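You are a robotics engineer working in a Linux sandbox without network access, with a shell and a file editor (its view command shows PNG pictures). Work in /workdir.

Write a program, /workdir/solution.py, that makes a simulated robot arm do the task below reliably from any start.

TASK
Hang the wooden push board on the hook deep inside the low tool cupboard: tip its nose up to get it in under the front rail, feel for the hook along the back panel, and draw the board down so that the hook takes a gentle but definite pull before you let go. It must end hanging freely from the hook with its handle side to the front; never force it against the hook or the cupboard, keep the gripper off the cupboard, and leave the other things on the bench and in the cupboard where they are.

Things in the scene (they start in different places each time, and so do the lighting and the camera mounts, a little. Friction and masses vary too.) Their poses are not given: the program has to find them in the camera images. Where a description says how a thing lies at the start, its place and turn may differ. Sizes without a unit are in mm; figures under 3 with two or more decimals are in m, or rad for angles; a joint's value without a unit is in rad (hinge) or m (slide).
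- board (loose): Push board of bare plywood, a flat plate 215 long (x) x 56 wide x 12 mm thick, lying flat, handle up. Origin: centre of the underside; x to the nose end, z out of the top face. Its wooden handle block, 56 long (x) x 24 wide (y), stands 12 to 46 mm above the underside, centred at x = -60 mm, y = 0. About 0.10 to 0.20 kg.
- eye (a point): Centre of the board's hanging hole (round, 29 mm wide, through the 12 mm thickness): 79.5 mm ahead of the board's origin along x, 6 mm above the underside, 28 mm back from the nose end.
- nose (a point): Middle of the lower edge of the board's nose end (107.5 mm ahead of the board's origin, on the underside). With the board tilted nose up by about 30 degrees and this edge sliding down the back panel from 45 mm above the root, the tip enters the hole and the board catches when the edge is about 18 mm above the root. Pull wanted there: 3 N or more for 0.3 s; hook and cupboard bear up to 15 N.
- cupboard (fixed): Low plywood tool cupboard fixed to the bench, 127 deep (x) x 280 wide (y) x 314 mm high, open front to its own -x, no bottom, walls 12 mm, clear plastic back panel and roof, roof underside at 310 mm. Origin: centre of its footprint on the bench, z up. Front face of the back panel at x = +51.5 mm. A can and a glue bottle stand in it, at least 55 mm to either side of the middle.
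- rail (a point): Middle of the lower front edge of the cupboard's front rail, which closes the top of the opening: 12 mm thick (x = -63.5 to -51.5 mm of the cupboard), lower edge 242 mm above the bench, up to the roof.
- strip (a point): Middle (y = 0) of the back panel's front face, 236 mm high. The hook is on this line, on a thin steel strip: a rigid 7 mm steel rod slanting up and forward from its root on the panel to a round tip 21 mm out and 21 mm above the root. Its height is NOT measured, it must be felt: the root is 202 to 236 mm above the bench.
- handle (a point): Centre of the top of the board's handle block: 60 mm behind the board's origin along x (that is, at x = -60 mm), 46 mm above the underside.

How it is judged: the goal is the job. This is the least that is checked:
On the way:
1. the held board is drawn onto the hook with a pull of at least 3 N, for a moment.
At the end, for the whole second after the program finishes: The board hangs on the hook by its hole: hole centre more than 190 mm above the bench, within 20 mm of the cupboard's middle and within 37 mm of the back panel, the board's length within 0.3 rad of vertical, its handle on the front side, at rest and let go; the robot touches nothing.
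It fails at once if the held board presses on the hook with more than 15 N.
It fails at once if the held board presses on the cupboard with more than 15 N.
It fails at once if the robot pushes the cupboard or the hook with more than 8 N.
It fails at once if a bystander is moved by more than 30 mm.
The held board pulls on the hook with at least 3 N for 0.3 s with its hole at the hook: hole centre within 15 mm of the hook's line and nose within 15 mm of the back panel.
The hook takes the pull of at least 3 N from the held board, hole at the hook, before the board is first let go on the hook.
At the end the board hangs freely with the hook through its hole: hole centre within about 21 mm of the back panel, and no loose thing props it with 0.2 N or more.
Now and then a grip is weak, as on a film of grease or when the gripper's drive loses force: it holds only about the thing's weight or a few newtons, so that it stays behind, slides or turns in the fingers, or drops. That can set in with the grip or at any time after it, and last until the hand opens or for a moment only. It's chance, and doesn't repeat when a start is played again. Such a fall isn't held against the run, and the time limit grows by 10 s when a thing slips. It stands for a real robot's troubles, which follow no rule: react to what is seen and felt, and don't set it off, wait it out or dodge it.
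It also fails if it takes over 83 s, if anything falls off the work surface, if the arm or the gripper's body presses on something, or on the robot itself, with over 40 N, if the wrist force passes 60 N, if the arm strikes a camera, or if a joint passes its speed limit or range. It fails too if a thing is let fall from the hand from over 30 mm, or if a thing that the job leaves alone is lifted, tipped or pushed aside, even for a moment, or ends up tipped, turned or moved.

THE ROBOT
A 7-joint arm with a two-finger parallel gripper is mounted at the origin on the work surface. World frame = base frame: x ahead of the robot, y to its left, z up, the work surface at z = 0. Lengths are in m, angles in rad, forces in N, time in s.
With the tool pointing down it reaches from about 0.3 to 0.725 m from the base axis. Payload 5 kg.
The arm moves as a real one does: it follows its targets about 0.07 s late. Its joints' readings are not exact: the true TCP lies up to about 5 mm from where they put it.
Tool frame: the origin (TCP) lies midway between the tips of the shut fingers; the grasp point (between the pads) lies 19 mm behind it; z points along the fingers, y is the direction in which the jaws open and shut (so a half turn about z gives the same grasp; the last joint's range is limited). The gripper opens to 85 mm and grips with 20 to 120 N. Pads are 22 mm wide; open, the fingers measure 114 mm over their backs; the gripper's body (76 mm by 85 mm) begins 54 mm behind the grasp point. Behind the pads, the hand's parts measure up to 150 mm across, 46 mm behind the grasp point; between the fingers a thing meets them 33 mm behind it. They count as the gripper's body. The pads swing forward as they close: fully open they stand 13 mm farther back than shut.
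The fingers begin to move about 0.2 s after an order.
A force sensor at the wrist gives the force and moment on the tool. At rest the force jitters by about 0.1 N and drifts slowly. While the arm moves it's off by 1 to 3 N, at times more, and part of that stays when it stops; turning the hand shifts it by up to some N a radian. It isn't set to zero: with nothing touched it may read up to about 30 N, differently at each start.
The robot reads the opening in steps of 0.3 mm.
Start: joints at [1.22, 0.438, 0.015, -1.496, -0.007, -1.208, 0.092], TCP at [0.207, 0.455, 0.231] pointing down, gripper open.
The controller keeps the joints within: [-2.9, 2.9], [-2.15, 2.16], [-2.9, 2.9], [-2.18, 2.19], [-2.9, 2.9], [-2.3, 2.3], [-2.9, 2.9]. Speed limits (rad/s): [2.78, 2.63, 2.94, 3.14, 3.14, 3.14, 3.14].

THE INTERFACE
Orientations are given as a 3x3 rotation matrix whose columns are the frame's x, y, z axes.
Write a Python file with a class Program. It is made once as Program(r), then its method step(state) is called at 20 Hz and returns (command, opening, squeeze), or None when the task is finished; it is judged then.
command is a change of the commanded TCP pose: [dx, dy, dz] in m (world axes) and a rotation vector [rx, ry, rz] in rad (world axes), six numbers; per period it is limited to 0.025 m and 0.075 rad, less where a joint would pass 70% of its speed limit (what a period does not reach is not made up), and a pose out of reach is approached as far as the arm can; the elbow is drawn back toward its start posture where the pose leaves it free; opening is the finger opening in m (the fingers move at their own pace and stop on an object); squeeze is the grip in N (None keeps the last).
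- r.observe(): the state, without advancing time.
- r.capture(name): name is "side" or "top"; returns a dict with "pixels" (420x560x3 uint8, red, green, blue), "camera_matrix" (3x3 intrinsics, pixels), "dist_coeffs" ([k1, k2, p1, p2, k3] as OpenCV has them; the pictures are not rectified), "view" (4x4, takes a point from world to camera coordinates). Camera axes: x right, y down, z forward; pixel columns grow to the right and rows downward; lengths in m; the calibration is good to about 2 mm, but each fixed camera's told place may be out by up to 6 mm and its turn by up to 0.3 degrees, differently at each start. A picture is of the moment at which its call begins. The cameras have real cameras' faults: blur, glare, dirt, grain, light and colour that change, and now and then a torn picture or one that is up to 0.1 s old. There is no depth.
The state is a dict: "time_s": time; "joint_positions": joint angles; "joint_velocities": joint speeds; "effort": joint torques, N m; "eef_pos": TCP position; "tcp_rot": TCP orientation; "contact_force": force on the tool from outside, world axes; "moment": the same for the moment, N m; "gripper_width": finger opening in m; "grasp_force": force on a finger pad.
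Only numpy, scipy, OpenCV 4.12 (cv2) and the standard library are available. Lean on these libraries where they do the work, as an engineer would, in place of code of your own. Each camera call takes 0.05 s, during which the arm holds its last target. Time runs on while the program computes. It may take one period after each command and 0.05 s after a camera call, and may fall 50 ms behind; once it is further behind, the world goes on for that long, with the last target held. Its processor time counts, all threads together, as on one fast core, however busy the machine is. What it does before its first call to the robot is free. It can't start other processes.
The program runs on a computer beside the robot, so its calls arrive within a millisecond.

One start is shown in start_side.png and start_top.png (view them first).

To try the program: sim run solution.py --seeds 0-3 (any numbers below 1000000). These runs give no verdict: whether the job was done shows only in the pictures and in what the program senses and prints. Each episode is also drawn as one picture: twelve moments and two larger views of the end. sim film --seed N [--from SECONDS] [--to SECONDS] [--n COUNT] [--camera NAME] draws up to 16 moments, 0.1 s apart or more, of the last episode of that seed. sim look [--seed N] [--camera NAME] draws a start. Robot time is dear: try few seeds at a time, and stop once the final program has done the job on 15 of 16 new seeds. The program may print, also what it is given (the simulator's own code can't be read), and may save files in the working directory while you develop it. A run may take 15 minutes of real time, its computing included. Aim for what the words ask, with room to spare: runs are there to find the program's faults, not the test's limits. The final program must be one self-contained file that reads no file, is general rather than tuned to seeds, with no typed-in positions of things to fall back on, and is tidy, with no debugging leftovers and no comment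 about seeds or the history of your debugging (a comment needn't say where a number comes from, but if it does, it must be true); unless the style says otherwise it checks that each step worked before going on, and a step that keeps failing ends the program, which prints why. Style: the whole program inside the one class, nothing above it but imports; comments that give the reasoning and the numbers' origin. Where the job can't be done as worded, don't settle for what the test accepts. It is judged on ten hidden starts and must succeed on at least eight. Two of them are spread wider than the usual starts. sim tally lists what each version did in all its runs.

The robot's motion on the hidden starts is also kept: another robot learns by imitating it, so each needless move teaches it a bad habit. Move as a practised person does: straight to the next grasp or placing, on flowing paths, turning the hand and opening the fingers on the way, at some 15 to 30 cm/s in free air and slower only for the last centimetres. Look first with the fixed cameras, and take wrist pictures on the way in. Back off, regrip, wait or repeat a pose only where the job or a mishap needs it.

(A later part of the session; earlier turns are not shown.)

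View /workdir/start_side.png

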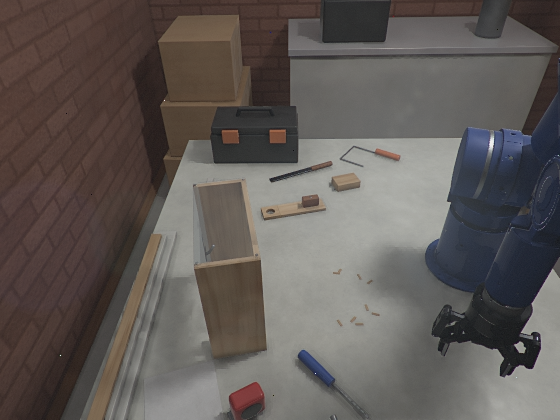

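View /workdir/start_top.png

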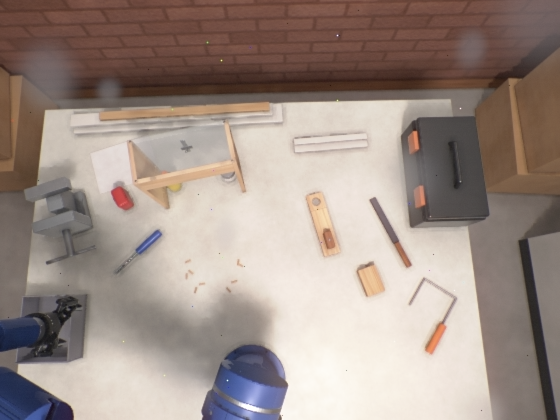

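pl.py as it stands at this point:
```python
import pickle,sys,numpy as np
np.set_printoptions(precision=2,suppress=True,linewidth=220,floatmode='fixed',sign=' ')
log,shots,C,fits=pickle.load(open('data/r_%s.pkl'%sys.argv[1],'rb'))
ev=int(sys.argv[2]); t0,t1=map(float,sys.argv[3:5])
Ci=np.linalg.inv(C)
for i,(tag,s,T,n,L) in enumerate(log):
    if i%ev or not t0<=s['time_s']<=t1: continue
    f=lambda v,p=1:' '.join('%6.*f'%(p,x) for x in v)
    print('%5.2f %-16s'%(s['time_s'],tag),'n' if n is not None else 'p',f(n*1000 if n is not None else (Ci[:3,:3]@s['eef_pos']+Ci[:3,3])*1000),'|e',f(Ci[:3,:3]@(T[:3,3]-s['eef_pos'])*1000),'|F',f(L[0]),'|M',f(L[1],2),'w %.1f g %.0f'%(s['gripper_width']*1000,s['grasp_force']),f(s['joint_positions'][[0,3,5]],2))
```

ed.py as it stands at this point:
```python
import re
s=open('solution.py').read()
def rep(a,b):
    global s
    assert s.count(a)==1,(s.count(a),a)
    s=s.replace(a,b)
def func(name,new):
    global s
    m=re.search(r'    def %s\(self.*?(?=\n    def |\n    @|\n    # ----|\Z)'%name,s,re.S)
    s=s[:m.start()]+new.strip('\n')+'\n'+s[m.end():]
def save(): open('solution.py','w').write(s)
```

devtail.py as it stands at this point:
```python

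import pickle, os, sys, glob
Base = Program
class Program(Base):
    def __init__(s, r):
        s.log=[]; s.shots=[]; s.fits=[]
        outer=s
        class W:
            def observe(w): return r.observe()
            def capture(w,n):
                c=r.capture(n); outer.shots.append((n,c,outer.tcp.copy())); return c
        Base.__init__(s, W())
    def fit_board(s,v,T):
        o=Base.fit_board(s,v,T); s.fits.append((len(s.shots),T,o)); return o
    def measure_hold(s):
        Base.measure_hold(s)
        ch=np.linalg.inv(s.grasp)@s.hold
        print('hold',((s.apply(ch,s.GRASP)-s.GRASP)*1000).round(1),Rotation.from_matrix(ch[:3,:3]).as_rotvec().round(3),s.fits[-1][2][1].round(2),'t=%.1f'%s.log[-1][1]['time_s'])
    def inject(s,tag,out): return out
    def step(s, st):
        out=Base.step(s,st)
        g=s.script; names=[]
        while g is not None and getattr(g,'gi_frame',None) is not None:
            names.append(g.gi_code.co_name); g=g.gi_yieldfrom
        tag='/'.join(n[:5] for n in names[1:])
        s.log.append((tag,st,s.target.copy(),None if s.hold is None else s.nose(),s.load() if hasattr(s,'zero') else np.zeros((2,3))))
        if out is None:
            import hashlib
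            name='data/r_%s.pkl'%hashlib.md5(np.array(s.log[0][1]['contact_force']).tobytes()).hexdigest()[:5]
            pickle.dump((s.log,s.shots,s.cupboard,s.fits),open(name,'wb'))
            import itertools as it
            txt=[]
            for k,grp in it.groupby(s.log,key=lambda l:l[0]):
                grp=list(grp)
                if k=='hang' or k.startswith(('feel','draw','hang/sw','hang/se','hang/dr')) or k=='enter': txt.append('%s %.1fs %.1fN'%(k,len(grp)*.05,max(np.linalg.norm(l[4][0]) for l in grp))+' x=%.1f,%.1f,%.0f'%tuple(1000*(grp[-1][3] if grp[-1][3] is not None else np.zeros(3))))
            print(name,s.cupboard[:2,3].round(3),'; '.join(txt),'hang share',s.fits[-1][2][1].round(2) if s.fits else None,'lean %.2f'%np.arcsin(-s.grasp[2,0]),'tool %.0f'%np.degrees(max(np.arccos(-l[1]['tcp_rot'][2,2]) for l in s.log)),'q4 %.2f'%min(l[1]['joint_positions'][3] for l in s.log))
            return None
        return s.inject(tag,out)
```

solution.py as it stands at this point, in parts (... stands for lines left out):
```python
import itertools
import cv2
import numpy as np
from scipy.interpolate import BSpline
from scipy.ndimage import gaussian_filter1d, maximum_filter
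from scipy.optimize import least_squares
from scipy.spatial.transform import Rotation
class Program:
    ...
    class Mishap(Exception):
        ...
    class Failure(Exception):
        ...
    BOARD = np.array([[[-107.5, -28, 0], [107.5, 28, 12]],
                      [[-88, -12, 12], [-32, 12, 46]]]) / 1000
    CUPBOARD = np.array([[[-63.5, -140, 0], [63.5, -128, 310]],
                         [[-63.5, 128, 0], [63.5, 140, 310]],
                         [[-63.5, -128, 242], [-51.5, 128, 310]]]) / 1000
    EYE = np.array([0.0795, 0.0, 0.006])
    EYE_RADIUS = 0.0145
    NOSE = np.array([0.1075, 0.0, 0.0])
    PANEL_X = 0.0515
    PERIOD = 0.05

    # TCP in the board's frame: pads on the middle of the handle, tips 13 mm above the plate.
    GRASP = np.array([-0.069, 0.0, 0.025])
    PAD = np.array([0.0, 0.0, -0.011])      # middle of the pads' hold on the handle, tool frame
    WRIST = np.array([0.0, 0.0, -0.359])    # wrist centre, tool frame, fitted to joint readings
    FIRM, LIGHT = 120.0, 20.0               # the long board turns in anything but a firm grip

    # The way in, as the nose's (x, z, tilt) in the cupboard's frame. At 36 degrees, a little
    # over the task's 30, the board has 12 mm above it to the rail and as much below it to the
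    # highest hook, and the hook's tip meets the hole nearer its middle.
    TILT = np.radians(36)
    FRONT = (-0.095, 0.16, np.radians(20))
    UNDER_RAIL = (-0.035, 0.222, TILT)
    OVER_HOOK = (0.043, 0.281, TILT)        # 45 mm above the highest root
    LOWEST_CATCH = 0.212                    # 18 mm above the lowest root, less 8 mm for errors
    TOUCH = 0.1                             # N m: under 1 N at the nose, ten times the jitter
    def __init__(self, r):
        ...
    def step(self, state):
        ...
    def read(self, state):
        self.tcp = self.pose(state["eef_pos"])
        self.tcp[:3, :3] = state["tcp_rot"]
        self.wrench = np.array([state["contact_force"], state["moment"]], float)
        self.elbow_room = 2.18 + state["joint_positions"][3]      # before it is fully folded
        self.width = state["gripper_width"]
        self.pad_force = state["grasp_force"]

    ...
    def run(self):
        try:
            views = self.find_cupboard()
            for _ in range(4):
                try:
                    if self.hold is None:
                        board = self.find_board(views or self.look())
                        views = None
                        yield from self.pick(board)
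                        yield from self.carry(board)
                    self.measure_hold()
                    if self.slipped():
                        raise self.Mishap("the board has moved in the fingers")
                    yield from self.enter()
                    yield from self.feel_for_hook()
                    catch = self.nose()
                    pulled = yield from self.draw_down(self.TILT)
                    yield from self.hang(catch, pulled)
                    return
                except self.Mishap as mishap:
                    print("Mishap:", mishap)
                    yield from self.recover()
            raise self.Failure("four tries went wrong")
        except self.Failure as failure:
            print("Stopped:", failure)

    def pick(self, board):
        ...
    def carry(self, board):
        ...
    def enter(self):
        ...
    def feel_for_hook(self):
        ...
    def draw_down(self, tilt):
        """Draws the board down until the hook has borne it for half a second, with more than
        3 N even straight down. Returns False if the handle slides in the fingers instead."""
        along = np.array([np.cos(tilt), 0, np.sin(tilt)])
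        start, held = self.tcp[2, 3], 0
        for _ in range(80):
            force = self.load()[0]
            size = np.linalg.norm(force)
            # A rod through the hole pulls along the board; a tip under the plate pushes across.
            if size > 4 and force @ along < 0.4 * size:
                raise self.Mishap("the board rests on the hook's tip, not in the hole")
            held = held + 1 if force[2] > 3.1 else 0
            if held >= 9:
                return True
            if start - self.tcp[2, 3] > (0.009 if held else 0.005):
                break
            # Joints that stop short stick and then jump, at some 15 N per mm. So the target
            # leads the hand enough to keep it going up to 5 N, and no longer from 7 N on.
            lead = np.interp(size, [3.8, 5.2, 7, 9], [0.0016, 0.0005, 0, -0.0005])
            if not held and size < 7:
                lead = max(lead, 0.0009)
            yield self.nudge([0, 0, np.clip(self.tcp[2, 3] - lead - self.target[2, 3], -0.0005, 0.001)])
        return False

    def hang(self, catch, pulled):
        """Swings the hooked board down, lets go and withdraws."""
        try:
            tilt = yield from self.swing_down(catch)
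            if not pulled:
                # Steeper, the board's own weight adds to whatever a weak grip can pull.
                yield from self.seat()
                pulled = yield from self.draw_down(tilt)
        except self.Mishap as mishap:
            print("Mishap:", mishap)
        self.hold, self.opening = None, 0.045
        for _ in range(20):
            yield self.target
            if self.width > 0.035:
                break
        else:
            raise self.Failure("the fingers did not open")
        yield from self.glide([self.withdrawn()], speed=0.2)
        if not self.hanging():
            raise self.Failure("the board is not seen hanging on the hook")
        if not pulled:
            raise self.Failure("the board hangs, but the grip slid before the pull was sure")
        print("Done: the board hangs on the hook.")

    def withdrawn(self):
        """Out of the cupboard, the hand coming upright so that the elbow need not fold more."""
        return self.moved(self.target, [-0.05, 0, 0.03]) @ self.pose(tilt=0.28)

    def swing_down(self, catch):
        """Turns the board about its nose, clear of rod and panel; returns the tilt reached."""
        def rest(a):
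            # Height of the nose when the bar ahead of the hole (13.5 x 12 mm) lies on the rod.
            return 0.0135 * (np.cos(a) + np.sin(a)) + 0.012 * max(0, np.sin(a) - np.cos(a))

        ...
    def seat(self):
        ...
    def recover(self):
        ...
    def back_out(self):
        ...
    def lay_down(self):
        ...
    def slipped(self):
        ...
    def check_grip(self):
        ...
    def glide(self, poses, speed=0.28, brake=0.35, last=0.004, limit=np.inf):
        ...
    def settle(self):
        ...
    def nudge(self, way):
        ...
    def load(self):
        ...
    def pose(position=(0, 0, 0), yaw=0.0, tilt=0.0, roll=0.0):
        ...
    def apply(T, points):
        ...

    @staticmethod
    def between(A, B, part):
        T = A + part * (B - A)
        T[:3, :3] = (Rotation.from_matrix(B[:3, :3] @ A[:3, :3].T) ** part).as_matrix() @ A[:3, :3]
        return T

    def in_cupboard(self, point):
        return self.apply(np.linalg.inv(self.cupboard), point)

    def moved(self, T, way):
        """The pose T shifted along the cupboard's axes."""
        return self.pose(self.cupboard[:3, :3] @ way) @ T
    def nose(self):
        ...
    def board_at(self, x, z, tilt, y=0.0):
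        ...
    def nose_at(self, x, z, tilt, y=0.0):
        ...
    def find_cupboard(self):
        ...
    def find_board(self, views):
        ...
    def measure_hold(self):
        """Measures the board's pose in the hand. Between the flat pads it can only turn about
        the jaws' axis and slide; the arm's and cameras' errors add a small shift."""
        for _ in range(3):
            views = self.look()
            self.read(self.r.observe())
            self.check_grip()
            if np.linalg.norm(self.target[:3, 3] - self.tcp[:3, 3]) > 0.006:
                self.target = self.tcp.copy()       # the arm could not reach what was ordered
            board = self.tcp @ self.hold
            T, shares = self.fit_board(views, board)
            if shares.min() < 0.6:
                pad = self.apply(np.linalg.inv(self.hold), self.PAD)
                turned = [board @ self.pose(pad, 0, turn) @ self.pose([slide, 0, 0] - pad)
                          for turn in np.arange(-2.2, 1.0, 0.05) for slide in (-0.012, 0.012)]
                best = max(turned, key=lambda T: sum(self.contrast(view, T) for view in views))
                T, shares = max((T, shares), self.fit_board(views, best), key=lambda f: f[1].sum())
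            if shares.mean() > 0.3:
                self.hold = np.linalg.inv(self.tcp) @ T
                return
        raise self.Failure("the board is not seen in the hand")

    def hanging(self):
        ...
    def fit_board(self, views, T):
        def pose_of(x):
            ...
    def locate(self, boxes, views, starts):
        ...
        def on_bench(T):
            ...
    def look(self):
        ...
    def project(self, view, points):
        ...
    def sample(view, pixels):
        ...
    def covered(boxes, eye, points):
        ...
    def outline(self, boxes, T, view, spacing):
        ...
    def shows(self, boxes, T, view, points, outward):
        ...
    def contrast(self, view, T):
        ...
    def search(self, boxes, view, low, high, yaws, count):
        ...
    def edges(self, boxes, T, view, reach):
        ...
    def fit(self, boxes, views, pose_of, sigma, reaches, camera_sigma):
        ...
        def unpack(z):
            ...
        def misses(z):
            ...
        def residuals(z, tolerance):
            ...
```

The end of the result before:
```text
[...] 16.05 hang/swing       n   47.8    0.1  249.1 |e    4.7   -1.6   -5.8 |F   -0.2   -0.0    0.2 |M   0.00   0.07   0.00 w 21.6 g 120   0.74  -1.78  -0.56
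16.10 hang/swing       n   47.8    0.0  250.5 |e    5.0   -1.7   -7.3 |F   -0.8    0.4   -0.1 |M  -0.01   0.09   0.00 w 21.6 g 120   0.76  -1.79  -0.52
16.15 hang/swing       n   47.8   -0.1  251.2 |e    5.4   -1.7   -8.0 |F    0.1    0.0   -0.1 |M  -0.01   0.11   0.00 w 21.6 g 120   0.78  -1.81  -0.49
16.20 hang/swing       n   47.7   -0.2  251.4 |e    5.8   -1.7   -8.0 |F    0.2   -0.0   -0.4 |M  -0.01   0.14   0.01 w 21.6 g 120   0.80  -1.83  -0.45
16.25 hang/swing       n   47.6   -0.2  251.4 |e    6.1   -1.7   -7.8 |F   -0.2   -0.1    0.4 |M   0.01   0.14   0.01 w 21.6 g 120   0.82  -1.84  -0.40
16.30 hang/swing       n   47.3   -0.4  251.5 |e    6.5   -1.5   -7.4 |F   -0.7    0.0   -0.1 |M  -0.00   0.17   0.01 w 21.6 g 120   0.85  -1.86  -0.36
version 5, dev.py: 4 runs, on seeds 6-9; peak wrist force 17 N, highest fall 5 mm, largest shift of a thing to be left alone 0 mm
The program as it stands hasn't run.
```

```bash
cd /workdir; python3 pl.py 0f0a2 2 4.2 6.0 | cut -c1-170
cat > p3.py <<'E'
from ed import *
rep('''        self.elbow_room = 2.18 + state["joint_positions"][3]      # before it is fully folded
''','''        self.joints = state["joint_positions"]
''')
rep('''    WRIST = np.array([0.0, 0.0, -0.359])    # wrist centre, tool frame, fitted to joint readings
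''','''    # From fitting the arm's geometry to its joint and TCP readings.
    WRIST = np.array([0.0, 0.0, -0.359])    # wrist centre, tool frame
    SHOULDER = np.array([0.0, 0.0, 0.331])  # on the second joint's axis
''')
rep('''            yield self.nudge([0, 0, np.clip(self.tcp[2, 3] - lead - self.target[2, 3], -0.0005, 0.001)])
        return False
''','''            # The load bends the wrist; the target follows, or the servo would wind the pull up.
            self.check_grip()
            goal = self.between(self.target, self.tcp, np.interp(size, [5, 7.5], [0, 0.6]))
            goal[2, 3] = self.target[2, 3] + np.clip(self.tcp[2, 3] - lead - self.target[2, 3], -0.0005, 0.001)
            yield goal
        return False

    def lift_off(self, height):
        """Raises the nose from the rod with the shoulder joint alone. Several joints would come
        unstuck one by one, and some of them drag the board into the rod on their own."""
        axis = np.array([np.sin(self.joints[0]), -np.cos(self.joints[0]), 0])
        start, nose = self.tcp, self.apply(self.tcp @ self.hold, self.NOSE)
        angle = height / np.cross(axis, nose - self.SHOULDER)[2]
        for n in range(1, 16 + round(height / 0.002)):
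            self.check_grip()
            if self.tcp[2, 3] - start[2, 3] > 0.6 * height and n * 0.002 > height:
                return
            yield self.turned(start, axis * angle * min(1, n * 0.002 / height), self.SHOULDER)
''')
func('swing_down','''
    def swing_down(self):
        """Turns the board about its nose with the rod mid-hole; returns the tilt reached."""
        def rest(a):
            # Height of the nose when the bar ahead of the hole (13.5 x 12 mm) lies on the rod.
            return 0.0135 * (np.cos(a) + np.sin(a)) + 0.012 * max(0, np.sin(a) - np.cos(a))

        yield from self.lift_off(0.008)
        start, board = self.target, self.target @ self.hold
        tilt = first = np.arcsin(board[2, 0])
        # From 72 degrees the board's middle sinks only 5 mm on its own, and the hand's wide
        # parts are still outside the cupboard. The hand leans back 57 degrees at most.
        end = min(np.radians(72), np.arcsin(-self.hold[2, 0]) + np.radians(57))
        give = np.zeros(3)
        for t in itertools.count(self.PERIOD, self.PERIOD):
            self.check_grip()
            # Start softly; brake for the end, or for the elbow, which folds about 0.6 rad per
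            # radian and has its limit at -2.18.
            left = min(end - tilt, (self.joints[3] + 2.13) / 0.6)
            if left < 0.003:
                return tilt
            tilt += min(0.45, 0.3 * t + 0.4 * t ** 2, np.sqrt(0.8 * left)) * self.PERIOD
            # Give way to any load greater than turning the hand shifts the reading by.
            force = self.load()[0]
            size = np.linalg.norm(force)
            give = 0.95 * give + force / max(size, 1) * np.clip(0.0002 * (size - 4), 0, 0.001)
            # While the joints get going the nose wanders, so it keeps further from the panel.
            out = np.interp(tilt - first, [0, 0.02, 0.3, 0.5], [0, -0.002, -0.002, -0.001])
            T = self.turned(start, self.cupboard[:3, 1] * (first - tilt), self.apply(board, self.NOSE))
            yield self.moved(T, give + [out, 0, rest(tilt) - rest(first)])
''')
rep("self.swing_down(catch)","self.swing_down()")
rep("def hang(self, catch, pulled)","def hang(self, pulled)")
rep('''                    catch = self.nose()
''','')
rep("self.hang(catch, pulled)","self.hang(pulled)")
rep('''    def in_cupboard(self''','''    def turned(self, T, rotation, centre):
        """The pose T turned by a rotation vector about a point of the world."""
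        R = np.eye(4)
        R[:3, :3] = Rotation.from_rotvec(rotation).as_matrix()
        return self.pose(centre) @ R @ self.pose(-centre) @ T

    def in_cupboard(self''')
rep("self.tcp[:3, 3]) > 0.006:","self.tcp[:3, 3]) > 0.004:")
save()
E
python3 p3.py; cat solution.py devtail.py > dev.py; sim run dev.py --seeds 6,9
```

```text
 4.29 pick/glide       p -194.4 -513.7   35.7 |e   -0.6   -0.0   -9.9 |F    0.0    0.0    0.0 |M   0.00   0.00   0.00 w 70.1 g 0  -0.28  -1.04  -1.39
 4.39 pick             p -194.9 -512.6   27.1 |e   -0.2   -1.1   -2.1 |F    0.0    0.0    0.0 |M   0.00   0.00   0.00 w 70.1 g 0  -0.28  -1.04  -1.38
 4.49 pick             p -195.6 -513.0   24.8 |e    0.5   -0.7    0.2 |F    0.0    0.0    0.0 |M   0.00   0.00   0.00 w 70.1 g 0  -0.29  -1.04  -1.37
 4.59 pick             p -196.1 -513.4   24.0 |e    1.0   -0.3    1.0 |F    0.0    0.0    0.0 |M   0.00   0.00   0.00 w 70.1 g 0  -0.29  -1.04  -1.37
 4.69 pick             p -196.5 -513.1   23.0 |e    1.4   -0.6    2.0 |F    0.0    0.0    0.0 |M   0.00   0.00   0.00 w 57.1 g 0  -0.29  -1.05  -1.37
 4.79 pick             p -196.6 -512.7   22.5 |e    1.5   -1.0    2.5 |F    0.0    0.0    0.0 |M   0.00   0.00   0.00 w 41.8 g 0  -0.29  -1.05  -1.37
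 4.89 pick             p -195.9 -512.9   23.5 |e    0.9   -0.8    1.5 |F    0.0    0.0    0.0 |M   0.00   0.00   0.00 w 26.9 g 0  -0.30  -1.05  -1.37
 4.99 carry/glide      n  -20.8 -486.0   -0.1 |e    0.1   -0.4    1.9 |F    0.0    0.0    0.0 |M   0.00   0.00   0.00 w 21.9 g 118  -0.30  -1.05  -1.37
 5.09 carry/glide      n  -20.2 -486.1    1.1 |e   -0.7    0.2    9.7 |F    0.0    0.0    0.0 |M   0.00   0.00   0.00 w 21.9 g 118  -0.30  -1.05  -1.37
 5.19 carry/glide      n  -18.9 -486.1    7.0 |e   -3.3    2.9   20.0 |F    0.0    0.0    0.0 |M   0.00   0.00   0.00 w 23.0 g 49  -0.30  -1.06  -1.38
 5.29 carry/glide      n  -21.4 -485.2   21.3 |e   -5.5   10.0   25.5 |F    0.0    0.0    0.0 |M   0.00   0.00   0.00 w 21.6 g 119  -0.30  -1.06  -1.40
 5.39 carry/glide      n  -24.4 -481.6   42.0 |e  -12.0   23.3   24.4 |F    0.0    0.0    0.0 |M   0.00   0.00   0.00 w 21.6 g 119  -0.30  -1.09  -1.41
 5.49 carry/glide      n  -33.9 -465.7   63.2 |e  -13.9   26.5   15.0 |F    0.0    0.0    0.0 |M   0.00   0.00   0.00 w 21.6 g 119  -0.28  -1.16  -1.40
 5.59 carry/glide      n  -45.1 -447.6   81.0 |e  -14.7   28.5    5.3 |F    0.0    0.0    0.0 |M   0.00   0.00   0.00 w 21.6 g 120  -0.26  -1.26  -1.36
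 5.69 carry/glide      n  -57.4 -428.0   92.1 |e  -13.8   29.5   -0.6 |F    0.0    0.0    0.0 |M   0.00   0.00   0.00 w 21.6 g 120  -0.22  -1.35  -1.32
 5.79 carry/glide      n  -69.5 -407.2   97.4 |e   -9.6   31.1   -1.2 |F    0.0    0.0    0.0 |M   0.00   0.00   0.00 w 21.6 g 120  -0.19  -1.45  -1.27
 5.89 carry/glide      n  -79.3 -384.5  101.1 |e   -5.3   32.3   -0.7 |F    0.0    0.0    0.0 |M   0.00   0.00   0.00 w 21.6 g 120  -0.15  -1.53  -1.22
 5.99 carry/glide      n  -85.0 -359.7  105.5 |e   -3.6   32.7   -0.5 |F    0.0    0.0    0.0 |M   0.00   0.00   0.00 w 21.6 g 120  -0.10  -1.60  -1.18
seed 6: ran (19.43 s, 0.18 s of it while the program computed)
  peaks (forces smoothed over 0.04 s; joint_speed as a share of its limit): {'wrist_N': 8.86, 'joint_speed': 0.41}
  printed:
    hold [-2.   2.6 -1.6] [-0.    -0.012 -0.009] [0.92 0.97] t=6.9
    Done: the board hangs on the hook.
    data/r_4a3fb.pkl [0.646 0.155] enter 1.3s 2.2N x=51.2,0.3,282; feel_ 2.6s 4.8N x=48.5,-0.1,252; draw_ 1.0s 10.6N x=48.8,0.4,250; hang/swing/lift_ 0.6s 9.5N x=48.8,0.9,256; hang/swing 2.2s 5.3N x=47.9,1.6,268; hang 0.4s 2.5N x=0.0,0.0,0 hang share [0.79] lean 0.45 tool 46 q4 -1.93
seed 9: ran (18.78 s, 0.73 s of it while the program computed)
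  peaks (forces smoothed over 0.04 s; joint_speed as a share of its limit): {'wrist_N': 5.2, 'joint_speed': 0.41}
  printed:
    hold [-3.2  7.5  0.5] [-0.    -0.006 -0.008] [0.59 0.92] t=7.3
    Done: the board hangs on the hook.
    data/r_46f51.pkl [0.642 0.071] enter 1.2s 1.7N x=51.0,0.3,282; feel_ 2.0s 1.6N x=48.1,-0.4,259; draw_ 0.7s 6.4N x=48.9,0.7,257; hang/swing/lift_ 0.4s 6.0N x=49.0,0.6,262; hang/swing 2.1s 1.4N x=48.2,1.8,278; hang 0.3s 1.8N x=0.0,0.0,0 hang share [0.66] lean 0.45 tool 45 q4 -2.13
seed 6 drawn, picture: /workdir/pics/film_28_6.png
seed 9 drawn, picture: /workdir/pics/film_28_9.png
2 run
```

```bash
cd /workdir; python3 pl.py 4a3fb 1 12.4 15.2 | cut -c1-170;python3 pl.py 4a3fb 3 15.2 18 | cut -c1-170; python3 pl.py 4a3fb 2 10.1 12.4 | cut -c1-170; sim tally | tail -2
```

```text
12.43 feel_            n   48.4    0.6  257.3 |e   -0.2   -0.5   -1.9 |F    0.0    0.0    0.2 |M  -0.00   0.00   0.00 w 21.6 g 118   0.44  -1.57  -0.90
12.48 feel_            n   48.4    0.7  256.7 |e   -0.2   -0.5   -1.9 |F    0.1    0.2    0.2 |M  -0.00   0.01  -0.00 w 21.6 g 118   0.44  -1.58  -0.89
12.53 feel_            n   48.3    0.8  256.1 |e   -0.2   -0.6   -1.8 |F    0.1    0.0    0.3 |M  -0.00   0.00   0.01 w 21.6 g 118   0.44  -1.58  -0.89
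12.58 feel_            n   48.4    0.6  255.5 |e   -0.3   -0.4   -1.9 |F    0.1   -0.1   -0.0 |M   0.01   0.01   0.02 w 21.6 g 118   0.44  -1.58  -0.89
12.63 feel_            n   48.4    0.2  255.0 |e   -0.3   -0.0   -1.9 |F   -0.0   -0.3    0.1 |M   0.01   0.02   0.02 w 21.6 g 118   0.44  -1.58  -0.89
12.68 feel_            n   48.5   -0.1  254.4 |e   -0.4    0.3   -2.0 |F   -0.6   -0.1   -0.2 |M   0.00   0.02   0.01 w 21.6 g 118   0.44  -1.58  -0.89
12.73 feel_            n   48.5   -0.3  253.8 |e   -0.4    0.4   -2.0 |F   -0.7   -0.2   -0.2 |M  -0.01   0.03  -0.01 w 21.6 g 118   0.44  -1.58  -0.89
12.78 feel_            n   48.5   -0.2  253.3 |e   -0.4    0.3   -2.0 |F   -0.5   -0.1    0.0 |M  -0.00   0.03  -0.01 w 21.6 g 118   0.44  -1.58  -0.88
12.83 feel_            n   48.5   -0.2  252.6 |e   -0.4    0.3   -2.0 |F   -0.6    0.2   -0.2 |M   0.01   0.02  -0.02 w 21.6 g 118   0.44  -1.58  -0.88
12.88 feel_            n   48.5   -0.1  252.0 |e   -0.4    0.2   -2.0 |F   -0.7    0.2    0.1 |M   0.01   0.02  -0.02 w 21.6 g 118   0.44  -1.58  -0.88
12.93 draw_            n   48.5   -0.0  251.5 |e   -0.4    0.1   -1.6 |F    0.7   -0.2    0.9 |M  -0.05  -0.23  -0.08 w 21.6 g 118   0.44  -1.58  -0.88
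12.98 draw_            n   48.7    0.1  251.0 |e   -0.6   -0.0   -1.6 |F    1.4   -1.0    1.6 |M  -0.13  -0.50  -0.20 w 21.6 g 118   0.44  -1.58  -0.88
13.03 draw_            n   48.8    0.2  250.7 |e   -0.8   -0.1   -1.6 |F    1.8   -1.4    2.1 |M  -0.18  -0.69  -0.25 w 21.6 g 119   0.44  -1.58  -0.88
13.08 draw_            n   48.9    0.3  250.5 |e   -0.9   -0.2   -1.4 |F    2.3   -1.8    2.7 |M  -0.21  -0.79  -0.29 w 21.6 g 119   0.44  -1.58  -0.88
13.13 draw_            n   49.0    0.3  250.3 |e   -0.9   -0.2   -0.6 |F    3.1   -1.7    3.7 |M  -0.24  -1.03  -0.33 w 21.6 g 119   0.44  -1.58  -0.87
13.18 draw_            n   49.0    0.3  250.1 |e   -0.7   -0.2   -0.2 |F    4.1   -2.0    4.3 |M  -0.25  -1.31  -0.35 w 21.6 g 119   0.44  -1.58  -0.87
13.23 draw_            n   49.0    0.3  250.1 |e   -0.5   -0.1   -0.2 |F    3.9   -1.9    4.4 |M  -0.26  -1.26  -0.35 w 21.6 g 119   0.44  -1.58  -0.87
13.28 draw_            n   49.0    0.2  250.1 |e   -0.5   -0.0   -0.7 |F    2.7   -1.6    3.4 |M  -0.19  -0.97  -0.25 w 21.6 g 119   0.44  -1.58  -0.87
13.33 draw_            n   49.0    0.1  250.2 |e   -0.5    0.2   -1.3 |F    1.5   -1.1    2.4 |M  -0.12  -0.66  -0.16 w 21.6 g 119   0.44  -1.58  -0.87
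13.38 draw_            n   48.9    0.0  250.2 |e   -0.4    0.2   -1.6 |F    1.7   -1.0    2.3 |M  -0.13  -0.66  -0.18 w 21.6 g 119   0.44  -1.58  -0.87
13.43 draw_            n   48.9    0.0  250.3 |e   -0.4    0.0   -1.6 |F    1.8   -1.7    2.7 |M  -0.20  -0.75  -0.28 w 21.6 g 119   0.44  -1.58  -0.87
13.48 draw_            n   48.9    0.2  250.2 |e   -0.5   -0.3   -0.9 |F    2.7   -2.1    3.1 |M  -0.29  -0.91  -0.43 w 21.6 g 119   0.44  -1.58  -0.87
13.53 draw_            n   48.9    0.2  250.1 |e   -0.3   -0.2   -0.1 |F    4.9   -2.4    3.9 |M  -0.33  -1.31  -0.43 w 21.6 g 119   0.44  -1.59  -0.87
13.58 draw_            n   48.9    0.2  250.1 |e   -0.2   -0.1   -0.1 |F    4.6   -2.5    4.2 |M  -0.32  -1.30  -0.43 w 21.6 g 119   0.44  -1.59  -0.87
13.63 draw_            n   48.9    0.2  250.1 |e   -0.1   -0.1   -0.0 |F    4.7   -2.8    4.1 |M  -0.32  -1.30  -0.43 w 21.6 g 119   0.44  -1.59  -0.87
13.68 draw_            n   48.9    0.2  250.1 |e   -0.1   -0.0   -0.1 |F    4.7   -2.8    4.0 |M  -0.32  -1.30  -0.43 w 21.6 g 119   0.44  -1.59  -0.87
13.73 draw_            n   48.9    0.2  250.1 |e   -0.0   -0.0    0.1 |F    5.5   -2.5    4.0 |M  -0.29  -1.41  -0.37 w 21.6 g 119   0.44  -1.59  -0.87
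13.78 draw_            n   48.9    0.3  250.1 |e    0.0   -0.1    0.5 |F    7.1   -3.3    5.1 |M  -0.40  -1.75  -0.53 w 21.6 g 119   0.44  -1.59  -0.87
13.83 draw_            n   48.8    0.4  250.2 |e    0.0   -0.1    0.5 |F    8.4   -3.5    5.5 |M  -0.43  -1.98  -0.57 w 21.6 g 119   0.44  -1.59  -0.87
13.88 hang/swing/lift_ n   48.8    0.3  250.2 |e    0.4    0.2    1.6 |F    7.6   -2.7    5.0 |M  -0.32  -1.78  -0.40 w 21.6 g 119   0.44  -1.59  -0.87
13.93 hang/swing/lift_ n   48.8    0.2  250.3 |e    0.8    0.5    3.2 |F    6.8   -2.6    4.4 |M  -0.31  -1.63  -0.38 w 21.6 g 119   0.45  -1.59  -0.87
13.98 hang/swing/lift_ n   48.7    0.1  250.4 |e    1.3    0.8    4.7 |F    6.8   -2.1    4.3 |M  -0.27  -1.61  -0.33 w 21.6 g 119   0.45  -1.59  -0.87
14.03 hang/swing/lift_ n   48.7    0.1  250.4 |e    1.7    1.0    6.3 |F    7.3   -2.6    4.4 |M  -0.31  -1.66  -0.39 w 21.6 g 119   0.45  -1.59  -0.87
14.08 hang/swing/lift_ n   48.7    0.1  250.5 |e    1.7    1.0    6.2 |F    7.2   -2.4    3.9 |M  -0.28  -1.62  -0.35 w 21.6 g 119   0.45  -1.59  -0.87
14.13 hang/swing/lift_ n   48.6    0.1  250.8 |e    1.8    1.0    5.9 |F    1.6   -2.5    1.2 |M  -0.28  -0.45  -0.40 w 21.6 g 118   0.45  -1.59  -0.87
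14.18 hang/swing/lift_ n   48.6    0.2  251.4 |e    1.7    0.9    5.4 |F    0.0   -0.9   -0.1 |M  -0.10   0.02  -0.20 w 21.6 g 118   0.45  -1.59  -0.87
14.23 hang/swing/lift_ n   48.5    0.5  252.1 |e    1.7    0.5    4.9 |F   -0.4   -0.3   -0.5 |M  -0.03   0.08  -0.09 w 21.6 g 118   0.45  -1.59  -0.87
14.28 hang/swing/lift_ n   48.5    0.7  253.0 |e    1.6    0.2    4.2 |F   -1.2    0.2   -0.6 |M   0.02   0.20  -0.02 w 21.6 g 118   0.45  -1.59  -0.87
14.33 hang/swing/lift_ n   48.6    0.8  254.0 |e    1.5    0.1    3.3 |F   -1.9    0.4   -0.8 |M   0.03   0.34  -0.04 w 21.6 g 118   0.45  -1.59  -0.87
14.38 hang/swing/lift_ n   48.7    0.8  255.1 |e    1.3   -0.1    2.5 |F   -3.0   -0.0   -0.9 |M   0.02   0.50  -0.05 w 21.6 g 118   0.45  -1.59  -0.87
14.43 hang/swing/lift_ n   48.8    0.9  256.0 |e    1.1   -0.1    1.7 |F   -3.8    0.5   -1.2 |M   0.03   0.65  -0.07 w 21.6 g 118   0.45  -1.59  -0.87
14.48 hang/swing       n   48.8    0.9  256.8 |e    0.8   -0.2    1.0 |F   -4.4    0.2   -1.2 |M   0.03   0.76  -0.08 w 21.6 g 118   0.45  -1.59  -0.87
14.53 hang/swing       n   48.9    0.9  257.3 |e    0.5   -0.3    0.2 |F   -5.2   -0.1   -1.3 |M   0.03   0.84  -0.09 w 21.6 g 118   0.45  -1.59  -0.87
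14.58 hang/swing       n   48.9    1.0  257.6 |e    0.4   -0.3   -0.5 |F   -3.2   -0.5   -0.6 |M  -0.05   0.51  -0.16 w 21.6 g 118   0.45  -1.59  -0.87
14.63 hang/swing       n   48.9    1.5  257.9 |e    0.2   -0.8   -1.0 |F   -3.4   -0.5   -0.7 |M  -0.06   0.54  -0.21 w 21.6 g 118   0.45  -1.59  -0.87
14.68 hang/swing       n   48.8    2.0  258.0 |e   -0.0   -1.3   -1.4 |F   -1.4   -0.5    0.4 |M  -0.02   0.18  -0.08 w 21.6 g 118   0.45  -1.59  -0.86
14.73 hang/swing       n   48.5    2.0  258.2 |e   -0.2   -1.7   -1.9 |F   -0.1    0.0    0.4 |M   0.00   0.04  -0.00 w 21.6 g 118   0.45  -1.60  -0.85
14.78 hang/swing       n   48.0    1.9  258.2 |e    0.6   -1.9   -2.3 |F    0.4    0.3   -0.2 |M   0.01  -0.03   0.04 w 21.6 g 118   0.46  -1.60  -0.84
14.83 hang/swing       n   47.5    1.6  258.3 |e    1.5   -1.7   -2.9 |F    0.4   -0.1   -0.0 |M   0.00   0.02   0.03 w 21.6 g 118   0.46  -1.61  -0.83
14.88 hang/swing       n   47.2    1.3  258.7 |e    2.0   -1.1   -3.6 |F    0.4    0.2    0.1 |M   0.00   0.01   0.03 w 21.6 g 118   0.47  -1.62  -0.82
14.93 hang/swing       n   47.2    1.2  259.0 |e    2.4   -1.0   -4.4 |F    0.3    0.1   -0.0 |M   0.01   0.02   0.04 w 21.6 g 118   0.47  -1.63  -0.80
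14.98 hang/swing       n   47.3    1.3  259.2 |e    2.7   -1.2   -5.2 |F   -0.0   -0.2    0.1 |M   0.02   0.03   0.05 w 21.6 g 118   0.48  -1.64  -0.78
15.03 hang/swing       n   47.5    1.5  259.6 |e    2.9   -1.3   -6.0 |F    0.3   -0.3    0.6 |M   0.02   0.04   0.06 w 21.6 g 118   0.49  -1.65  -0.76
15.08 hang/swing       n   47.6    1.6  260.1 |e    3.2   -1.5   -7.0 |F    0.5    0.0    0.4 |M   0.03   0.06   0.06 w 21.6 g 118   0.50  -1.67  -0.73
15.13 hang/swing       n   47.8    1.6  261.0 |e    3.6   -1.7   -8.3 |F    0.8    0.9   -0.3 |M   0.04   0.08   0.08 w 21.6 g 118   0.51  -1.68  -0.70
15.18 hang/swing       n   47.9    1.6  262.5 |e    3.9   -1.9  -10.0 |F    0.2    0.2   -0.3 |M   0.02   0.16   0.08 w 21.6 g 118   0.52  -1.70  -0.67
15.33 hang/swing       n   47.9    1.6  267.4 |e    4.2   -2.5  -13.4 |F   -1.0   -0.3   -0.0 |M   0.04   0.29   0.12 w 21.6 g 118   0.58  -1.76  -0.55
15.48 hang/swing       n   47.6    1.6  268.6 |e    4.9   -2.5  -13.2 |F   -1.1   -0.2   -0.7 |M   0.05   0.29   0.16 w 21.6 g 118   0.64  -1.81  -0.42
15.63 hang/swing       n   47.5    1.7  269.3 |e    5.7   -2.9  -12.7 |F    0.0    0.4   -0.3 |M   0.07   0.36   0.21 w 21.6 g 118   0.72  -1.85  -0.28
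15.78 hang/swing       n   48.0    2.6  270.4 |e    5.6   -2.6  -12.5 |F   -2.4   -0.9   -0.5 |M   0.08   0.54   0.17 w 21.6 g 118   0.80  -1.88  -0.15
15.93 hang/swing       n   48.0    2.6  270.2 |e    5.2   -2.2  -10.8 |F   -2.4   -0.1    0.4 |M   0.05   0.30   0.28 w 21.6 g 118   0.87  -1.90  -0.03
16.08 hang/swing       n   48.1    2.4  269.6 |e    4.5   -2.5   -8.9 |F   -2.1    0.3    1.2 |M   0.06   0.29   0.28 w 21.6 g 118   0.91  -1.92   0.07
16.23 hang/swing       n   48.2    2.5  269.2 |e    3.7   -2.6   -7.5 |F   -2.3   -0.4    0.8 |M   0.04   0.38   0.30 w 21.6 g 119   0.94  -1.92   0.14
16.38 hang/swing       n   48.1    2.3  268.9 |e    2.9   -2.5   -6.3 |F   -2.9   -0.7   -0.2 |M   0.03   0.58   0.22 w 21.6 g 119   0.96  -1.93   0.19
16.53 hang/swing       n   48.0    2.1  268.5 |e    2.0   -2.3   -5.3 |F   -3.5   -1.2   -0.5 |M   0.05   0.71   0.15 w 21.6 g 119   0.96  -1.93   0.23
16.68 hang             p  -31.5   -0.4  110.0 |e    0.8   -0.7   -3.6 |F   -1.2    0.5    0.4 |M   0.05   0.35   0.48 w 21.6 g 119   0.97  -1.93   0.25
16.83 hang             p  -31.6   -3.5  109.1 |e    0.8    2.5   -2.6 |F   -0.4    0.1   -0.0 |M   0.04   0.49   0.42 w 21.6 g 118   0.96  -1.93   0.26
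16.98 hang             p  -30.5   -2.0  107.8 |e   -0.3    0.9   -1.4 |F    0.4    0.1    1.8 |M   0.08   0.18   0.44 w 34.9 g 0   0.96  -1.92   0.26
17.13 hang/glide       p  -31.9   -1.4  104.9 |e   -4.7    0.3    5.0 |F    0.6    0.5    1.3 |M   0.07   0.18   0.43 w 44.9 g 0   0.95  -1.92   0.24
17.28 hang/glide       p  -40.8   -3.9  107.1 |e   -9.8    2.8   11.2 |F   -0.2   -0.1    1.2 |M   0.07   0.18   0.38 w 44.9 g 0   0.94  -1.91   0.16
17.43 hang/glide       p  -55.4   -2.8  118.3 |e   -9.9    1.7    8.9 |F    0.5    0.4    0.6 |M   0.07   0.14   0.33 w 44.9 g 0   0.91  -1.88   0.01
17.58 hang/glide       p  -66.8    0.1  131.6 |e   -8.5   -1.2    1.6 |F    1.3   -0.2    1.5 |M   0.09   0.08   0.29 w 44.9 g 0   0.88  -1.85  -0.13
17.73 hang/glide       p  -75.7    0.1  136.6 |e   -4.8   -1.2   -0.3 |F    0.5   -0.1    1.6 |M   0.06   0.07   0.26 w 44.9 g 0   0.85  -1.83  -0.22
10.18 enter            n   50.7    0.3  281.7 |e    0.6   -0.3   -0.5 |F   -0.0   -0.0    0.3 |M  -0.01   0.01   0.00 w 21.6 g 117   0.44  -1.53  -0.96
10.28 enter            n   51.2    0.3  281.5 |e   -2.8   -0.3   -0.4 |F   -2.2   -0.0   -0.3 |M   0.02   0.33   0.04 w 21.6 g 117   0.43  -1.53  -0.96
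10.38 feel_            n   51.2    0.3  281.3 |e   -2.9   -0.2   -1.5 |F   -0.6   -0.1    0.4 |M   0.00  -0.00   0.00 w 21.6 g 117   0.43  -1.53  -0.96
10.48 feel_            n   49.6   -0.6  279.1 |e   -1.0    0.7   -1.1 |F    0.2    0.5    0.0 |M  -0.00  -0.02   0.00 w 21.6 g 117   0.43  -1.53  -0.96
10.58 feel_            n   48.9   -0.9  277.5 |e   -0.2    1.0   -0.8 |F    0.3   -0.5    0.1 |M  -0.03  -0.02  -0.00 w 21.6 g 117   0.43  -1.54  -0.96
10.68 feel_            n   48.6   -0.1  276.8 |e   -0.1    0.2   -1.1 |F   -1.3   -0.7   -0.7 |M  -0.05   0.17  -0.10 w 21.6 g 118   0.43  -1.54  -0.95
10.78 feel_            n   48.4    1.3  276.4 |e   -0.0   -1.0   -1.5 |F   -0.2   -0.1   -0.1 |M   0.01   0.03  -0.02 w 21.6 g 118   0.44  -1.55  -0.95
10.88 feel_            n   48.1    2.3  276.0 |e    0.1   -1.8   -2.1 |F    0.1    0.2   -0.1 |M   0.02   0.00   0.00 w 21.6 g 118   0.44  -1.55  -0.94
10.98 feel_            n   48.1    2.6  275.6 |e   -0.0   -2.3   -2.7 |F   -0.2    0.1   -0.2 |M   0.01  -0.00   0.00 w 21.6 g 118   0.44  -1.55  -0.94
11.08 feel_            n   48.2    2.3  275.4 |e   -0.3   -2.0   -3.5 |F   -0.0    0.1    0.0 |M   0.02   0.01   0.02 w 21.6 g 118   0.44  -1.55  -0.94
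11.18 feel_            n   48.4    1.0  275.0 |e   -0.6   -1.0   -4.1 |F   -0.1   -0.1    0.1 |M   0.01   0.05   0.02 w 21.6 g 118   0.44  -1.55  -0.93
11.28 feel_            n   48.5    0.3  273.1 |e   -0.5   -0.4   -3.5 |F   -0.6   -0.2    0.4 |M  -0.00   0.04  -0.01 w 21.6 g 118   0.44  -1.56  -0.93
11.38 feel_            n   48.4    0.4  270.6 |e   -0.3   -0.4   -2.5 |F   -0.3    0.2   -0.1 |M   0.01   0.02  -0.00 w 21.6 g 118   0.44  -1.56  -0.93
11.48 feel_            n   48.3    0.6  268.7 |e   -0.2   -0.5   -1.9 |F    0.1    0.1    0.3 |M   0.00   0.00  -0.00 w 21.6 g 118   0.44  -1.56  -0.92
11.58 feel_            n   48.3    0.8  267.4 |e   -0.2   -0.6   -1.8 |F    0.3   -0.2   -0.1 |M   0.01   0.00  -0.00 w 21.6 g 118   0.44  -1.56  -0.92
11.68 feel_            n   48.3    0.8  266.3 |e   -0.2   -0.8   -1.9 |F    0.4    0.1   -0.0 |M   0.01  -0.01   0.01 w 21.6 g 118   0.44  -1.56  -0.92
11.78 feel_            n   48.4    0.2  265.2 |e   -0.3   -0.2   -2.0 |F    0.0    0.1    0.3 |M   0.01   0.02   0.01 w 21.6 g 118   0.44  -1.56  -0.92
11.88 feel_            n   48.4   -0.3  264.1 |e   -0.3    0.3   -2.0 |F   -0.5   -0.1    0.3 |M  -0.00   0.02  -0.01 w 21.6 g 118   0.44  -1.57  -0.91
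11.98 feel_            n   48.4   -0.1  262.8 |e   -0.3    0.2   -2.0 |F   -0.5   -0.0    0.2 |M   0.01   0.03  -0.02 w 21.6 g 118   0.44  -1.57  -0.91
12.08 feel_            n   48.4    0.1  261.6 |e   -0.3    0.0   -1.9 |F   -0.5    0.0    0.2 |M   0.00   0.03  -0.02 w 21.6 g 118   0.44  -1.57  -0.91
12.18 feel_            n   48.4    0.2  260.3 |e   -0.3   -0.1   -1.9 |F   -0.1    0.1   -0.1 |M   0.01   0.01  -0.00 w 21.6 g 118   0.44  -1.57  -0.90
12.28 feel_            n   48.4    0.3  259.1 |e   -0.3   -0.3   -1.9 |F   -0.1   -0.3   -0.1 |M  -0.00   0.01  -0.00 w 21.6 g 118   0.44  -1.57  -0.90
12.38 feel_            n   48.4    0.5  257.9 |e   -0.2   -0.4   -1.9 |F   -0.1   -0.3    0.4 |M  -0.02   0.02  -0.00 w 21.6 g 118   0.44  -1.57  -0.90
version 6, dev.py: 2 runs, on seeds 6,9; peak wrist force 9 N, highest fall 4 mm, largest shift of a thing to be left alone 0 mm
The program as it stands hasn't run.
```

```bash
cd /workdir; cat > p4.py <<'E'
from ed import *
rep("[3.8, 5.2, 7, 9], [0.0016, 0.0005, 0, -0.0005]","[3.8, 5.2, 6.5, 8.5], [0.0016, 0.0005, 0, -0.001]")
rep("held >= 9","held >= 8")
rep("self.lift_off(0.008)","self.lift_off(0.007)")
save()
E
python3 p4.py
python3 - <<'E'
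s=open('/workdir/devtail.py').read()
s=s.replace("            print(name,","            g=[l[1]['grasp_force'] for l in s.log if l[3] is not None]\n            txt.append('ming %.0f'%min(g or [0]))\n            print(name,")
open('/workdir/devtail.py','w').write(s)
E
cat solution.py devtail.py > dev.py; sim run dev.py --seeds 20-27 | grep -v picture
```

```text
seed 20: ran (21.31 s, 0.36 s of it while the program computed)
  peaks (forces smoothed over 0.04 s; joint_speed as a share of its limit): {'wrist_N': 7.22, 'joint_speed': 0.39}
  printed:
    hold [-2.9  1.4 -2.7] [ 0.    -0.01   0.004] [0.89 0.95] t=7.6
    Done: the board hangs on the hook.
    data/r_b4544.pkl [0.63  0.129] enter 1.2s 2.0N x=51.1,0.4,282; feel_ 4.4s 1.7N x=48.1,0.3,231; draw_ 0.5s 6.9N x=48.7,0.4,229; hang/swing/lift_ 0.6s 8.1N x=48.8,1.0,234; hang/swing 2.2s 1.2N x=48.5,2.2,248; hang 0.4s 1.3N x=0.0,0.0,0; ming 117 hang share [0.75] lean 0.45 tool 46 q4 -2.04
seed 21: ran (20.95 s, 0.35 s of it while the program computed)
  peaks (forces smoothed over 0.04 s; joint_speed as a share of its limit): {'wrist_N': 7.06, 'joint_speed': 0.42}
  printed:
    hold [ 0.2  5.1 -1.8] [-0.    -0.007 -0.015] [0.89 0.87] t=8.0
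    Done: the board hangs on the hook.
    data/r_ba51e.pkl [0.645 0.198] enter 1.2s 1.5N x=51.2,-0.2,282; feel_ 3.5s 0.7N x=48.1,0.3,241; draw_ 0.6s 6.9N x=48.6,0.4,239; hang/swing/lift_ 0.6s 8.0N x=48.5,0.9,244; hang/swing 2.2s 1.1N x=46.5,-0.8,255; hang 0.4s 2.4N x=0.0,0.0,0; ming 116 hang share [0.85] lean 0.45 tool 46 q4 -1.90
seed 22: ran (19.95 s, 0.35 s of it while the program computed)
  peaks (forces smoothed over 0.04 s; joint_speed as a share of its limit): {'wrist_N': 7.95, 'joint_speed': 0.41}
  printed:
    hold [-2.6  2.8 -2.3] [-0.     0.006  0.002] [0.84 0.92] t=7.6
    Done: the board hangs on the hook.
    data/r_46306.pkl [0.627 0.109] enter 1.4s 1.9N x=51.6,0.7,282; feel_ 2.7s 1.5N x=48.8,0.3,251; draw_ 0.6s 7.2N x=49.4,0.4,250; hang/swing/lift_ 0.6s 8.6N x=49.4,1.2,254; hang/swing 2.2s 1.4N x=48.9,0.8,270; hang 0.4s 1.6N x=0.0,0.0,0; ming 118 hang share [0.78] lean 0.45 tool 47 q4 -2.12
seed 23: ran (21.73 s, 0.43 s of it while the program computed)
  peaks (forces smoothed over 0.04 s; joint_speed as a share of its limit): {'wrist_N': 6.19, 'joint_speed': 0.35}
  printed:
    hold [-2.9 -0.6  1.7] [-0.     0.012  0.002] [0.9  0.96] t=8.2
    Done: the board hangs on the hook.
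    data/r_c0355.pkl [0.633 0.203] enter 1.3s 1.9N x=51.2,0.3,282; feel_ 4.2s 1.6N x=48.7,-0.3,233; draw_ 0.6s 7.1N x=49.1,0.1,231; hang/swing/lift_ 0.5s 7.3N x=49.2,0.8,236; hang/swing 2.2s 1.2N x=47.0,-1.0,247; hang 0.4s 2.5N x=0.0,0.0,0; ming 117 hang share [0.85] lean 0.45 tool 47 q4 -1.91
seed 24: ran (18.77 s, 0.27 s of it while the program computed)
  peaks (forces smoothed over 0.04 s; joint_speed as a share of its limit): {'wrist_N': 8.17, 'joint_speed': 0.42}
  printed:
    hold [ 0.2  5.1 -2.3] [-0.    -0.01  -0.009] [0.84 0.96] t=6.9
    Done: the board hangs on the hook.
    data/r_f023c.pkl [0.632 0.084] enter 1.5s 2.2N x=52.3,0.3,282; feel_ 2.2s 1.8N x=49.5,0.6,256; draw_ 0.6s 8.4N x=50.1,0.7,254; hang/swing/lift_ 0.6s 9.5N x=50.3,1.0,259; hang/swing 2.2s 1.1N x=49.5,1.9,274; hang 0.3s 1.5N x=0.0,0.0,0; ming 116 hang share [0.76] lean 0.45 tool 46 q4 -2.09
seed 25: ran (18.36 s, 0.21 s of it while the program computed)
  peaks (forces smoothed over 0.04 s; joint_speed as a share of its limit): {'wrist_N': 5.24, 'joint_speed': 0.41}
  printed:
    hold [-3.5  2.5 -2.4] [-0.    -0.008 -0.007] [0.83 0.97] t=6.8
    Done: the board hangs on the hook.
    data/r_98f1a.pkl [0.655 0.017] enter 1.4s 1.8N x=51.6,0.3,282; feel_ 2.1s 2.1N x=48.7,0.4,257; draw_ 0.6s 6.3N x=49.5,0.3,255; hang/swing/lift_ 0.5s 5.0N x=49.6,0.2,260; hang/swing 2.2s 1.4N x=49.0,3.0,274; hang 0.3s 1.3N x=0.0,0.0,0; ming 116 hang share [0.78] lean 0.45 tool 46 q4 -2.06
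seed 26: ran (19.84 s, 0.49 s of it while the program computed)
  peaks (forces smoothed over 0.04 s; joint_speed as a share of its limit): {'wrist_N': 5.47, 'joint_speed': 0.41}
  printed:
    hold [-4.2  3.9  1.2] [-0.    -0.007 -0.009] [0.78 0.97] t=7.6
    Done: the board hangs on the hook.
    data/r_893f2.pkl [0.661 0.067] enter 1.2s 0.8N x=51.1,0.3,282; feel_ 2.9s 1.2N x=48.1,-0.1,248; draw_ 0.6s 6.2N x=48.9,0.7,246; hang/swing/lift_ 0.5s 6.2N x=49.4,0.8,251; hang/swing 2.2s 1.3N x=48.4,1.6,266; hang 0.3s 1.9N x=0.0,0.0,0; ming 116 hang share [0.76] lean 0.45 tool 46 q4 -2.07
seed 27: ran (21.72 s, 0.27 s of it while the program computed)
  peaks (forces smoothed over 0.04 s; joint_speed as a share of its limit): {'wrist_N': 7.69, 'joint_speed': 0.4}
  printed:
    hold [-2.9 -0.  -1.4] [ 0.    -0.008  0.002] [0.9  0.99] t=7.7
    Done: the board hangs on the hook.
    data/r_bfeeb.pkl [0.652 0.11 ] enter 1.2s 2.1N x=50.5,0.3,282; feel_ 4.7s 2.0N x=47.7,0.4,227; draw_ 0.5s 6.6N x=48.3,0.4,225; hang/swing/lift_ 0.6s 8.6N x=48.5,0.9,230; hang/swing 2.2s 1.5N x=48.6,-0.2,244; hang 0.4s 1.2N x=0.0,0.0,0; ming 117 hang share [0.75] lean 0.45 tool 46 q4 -1.96
8 run
```

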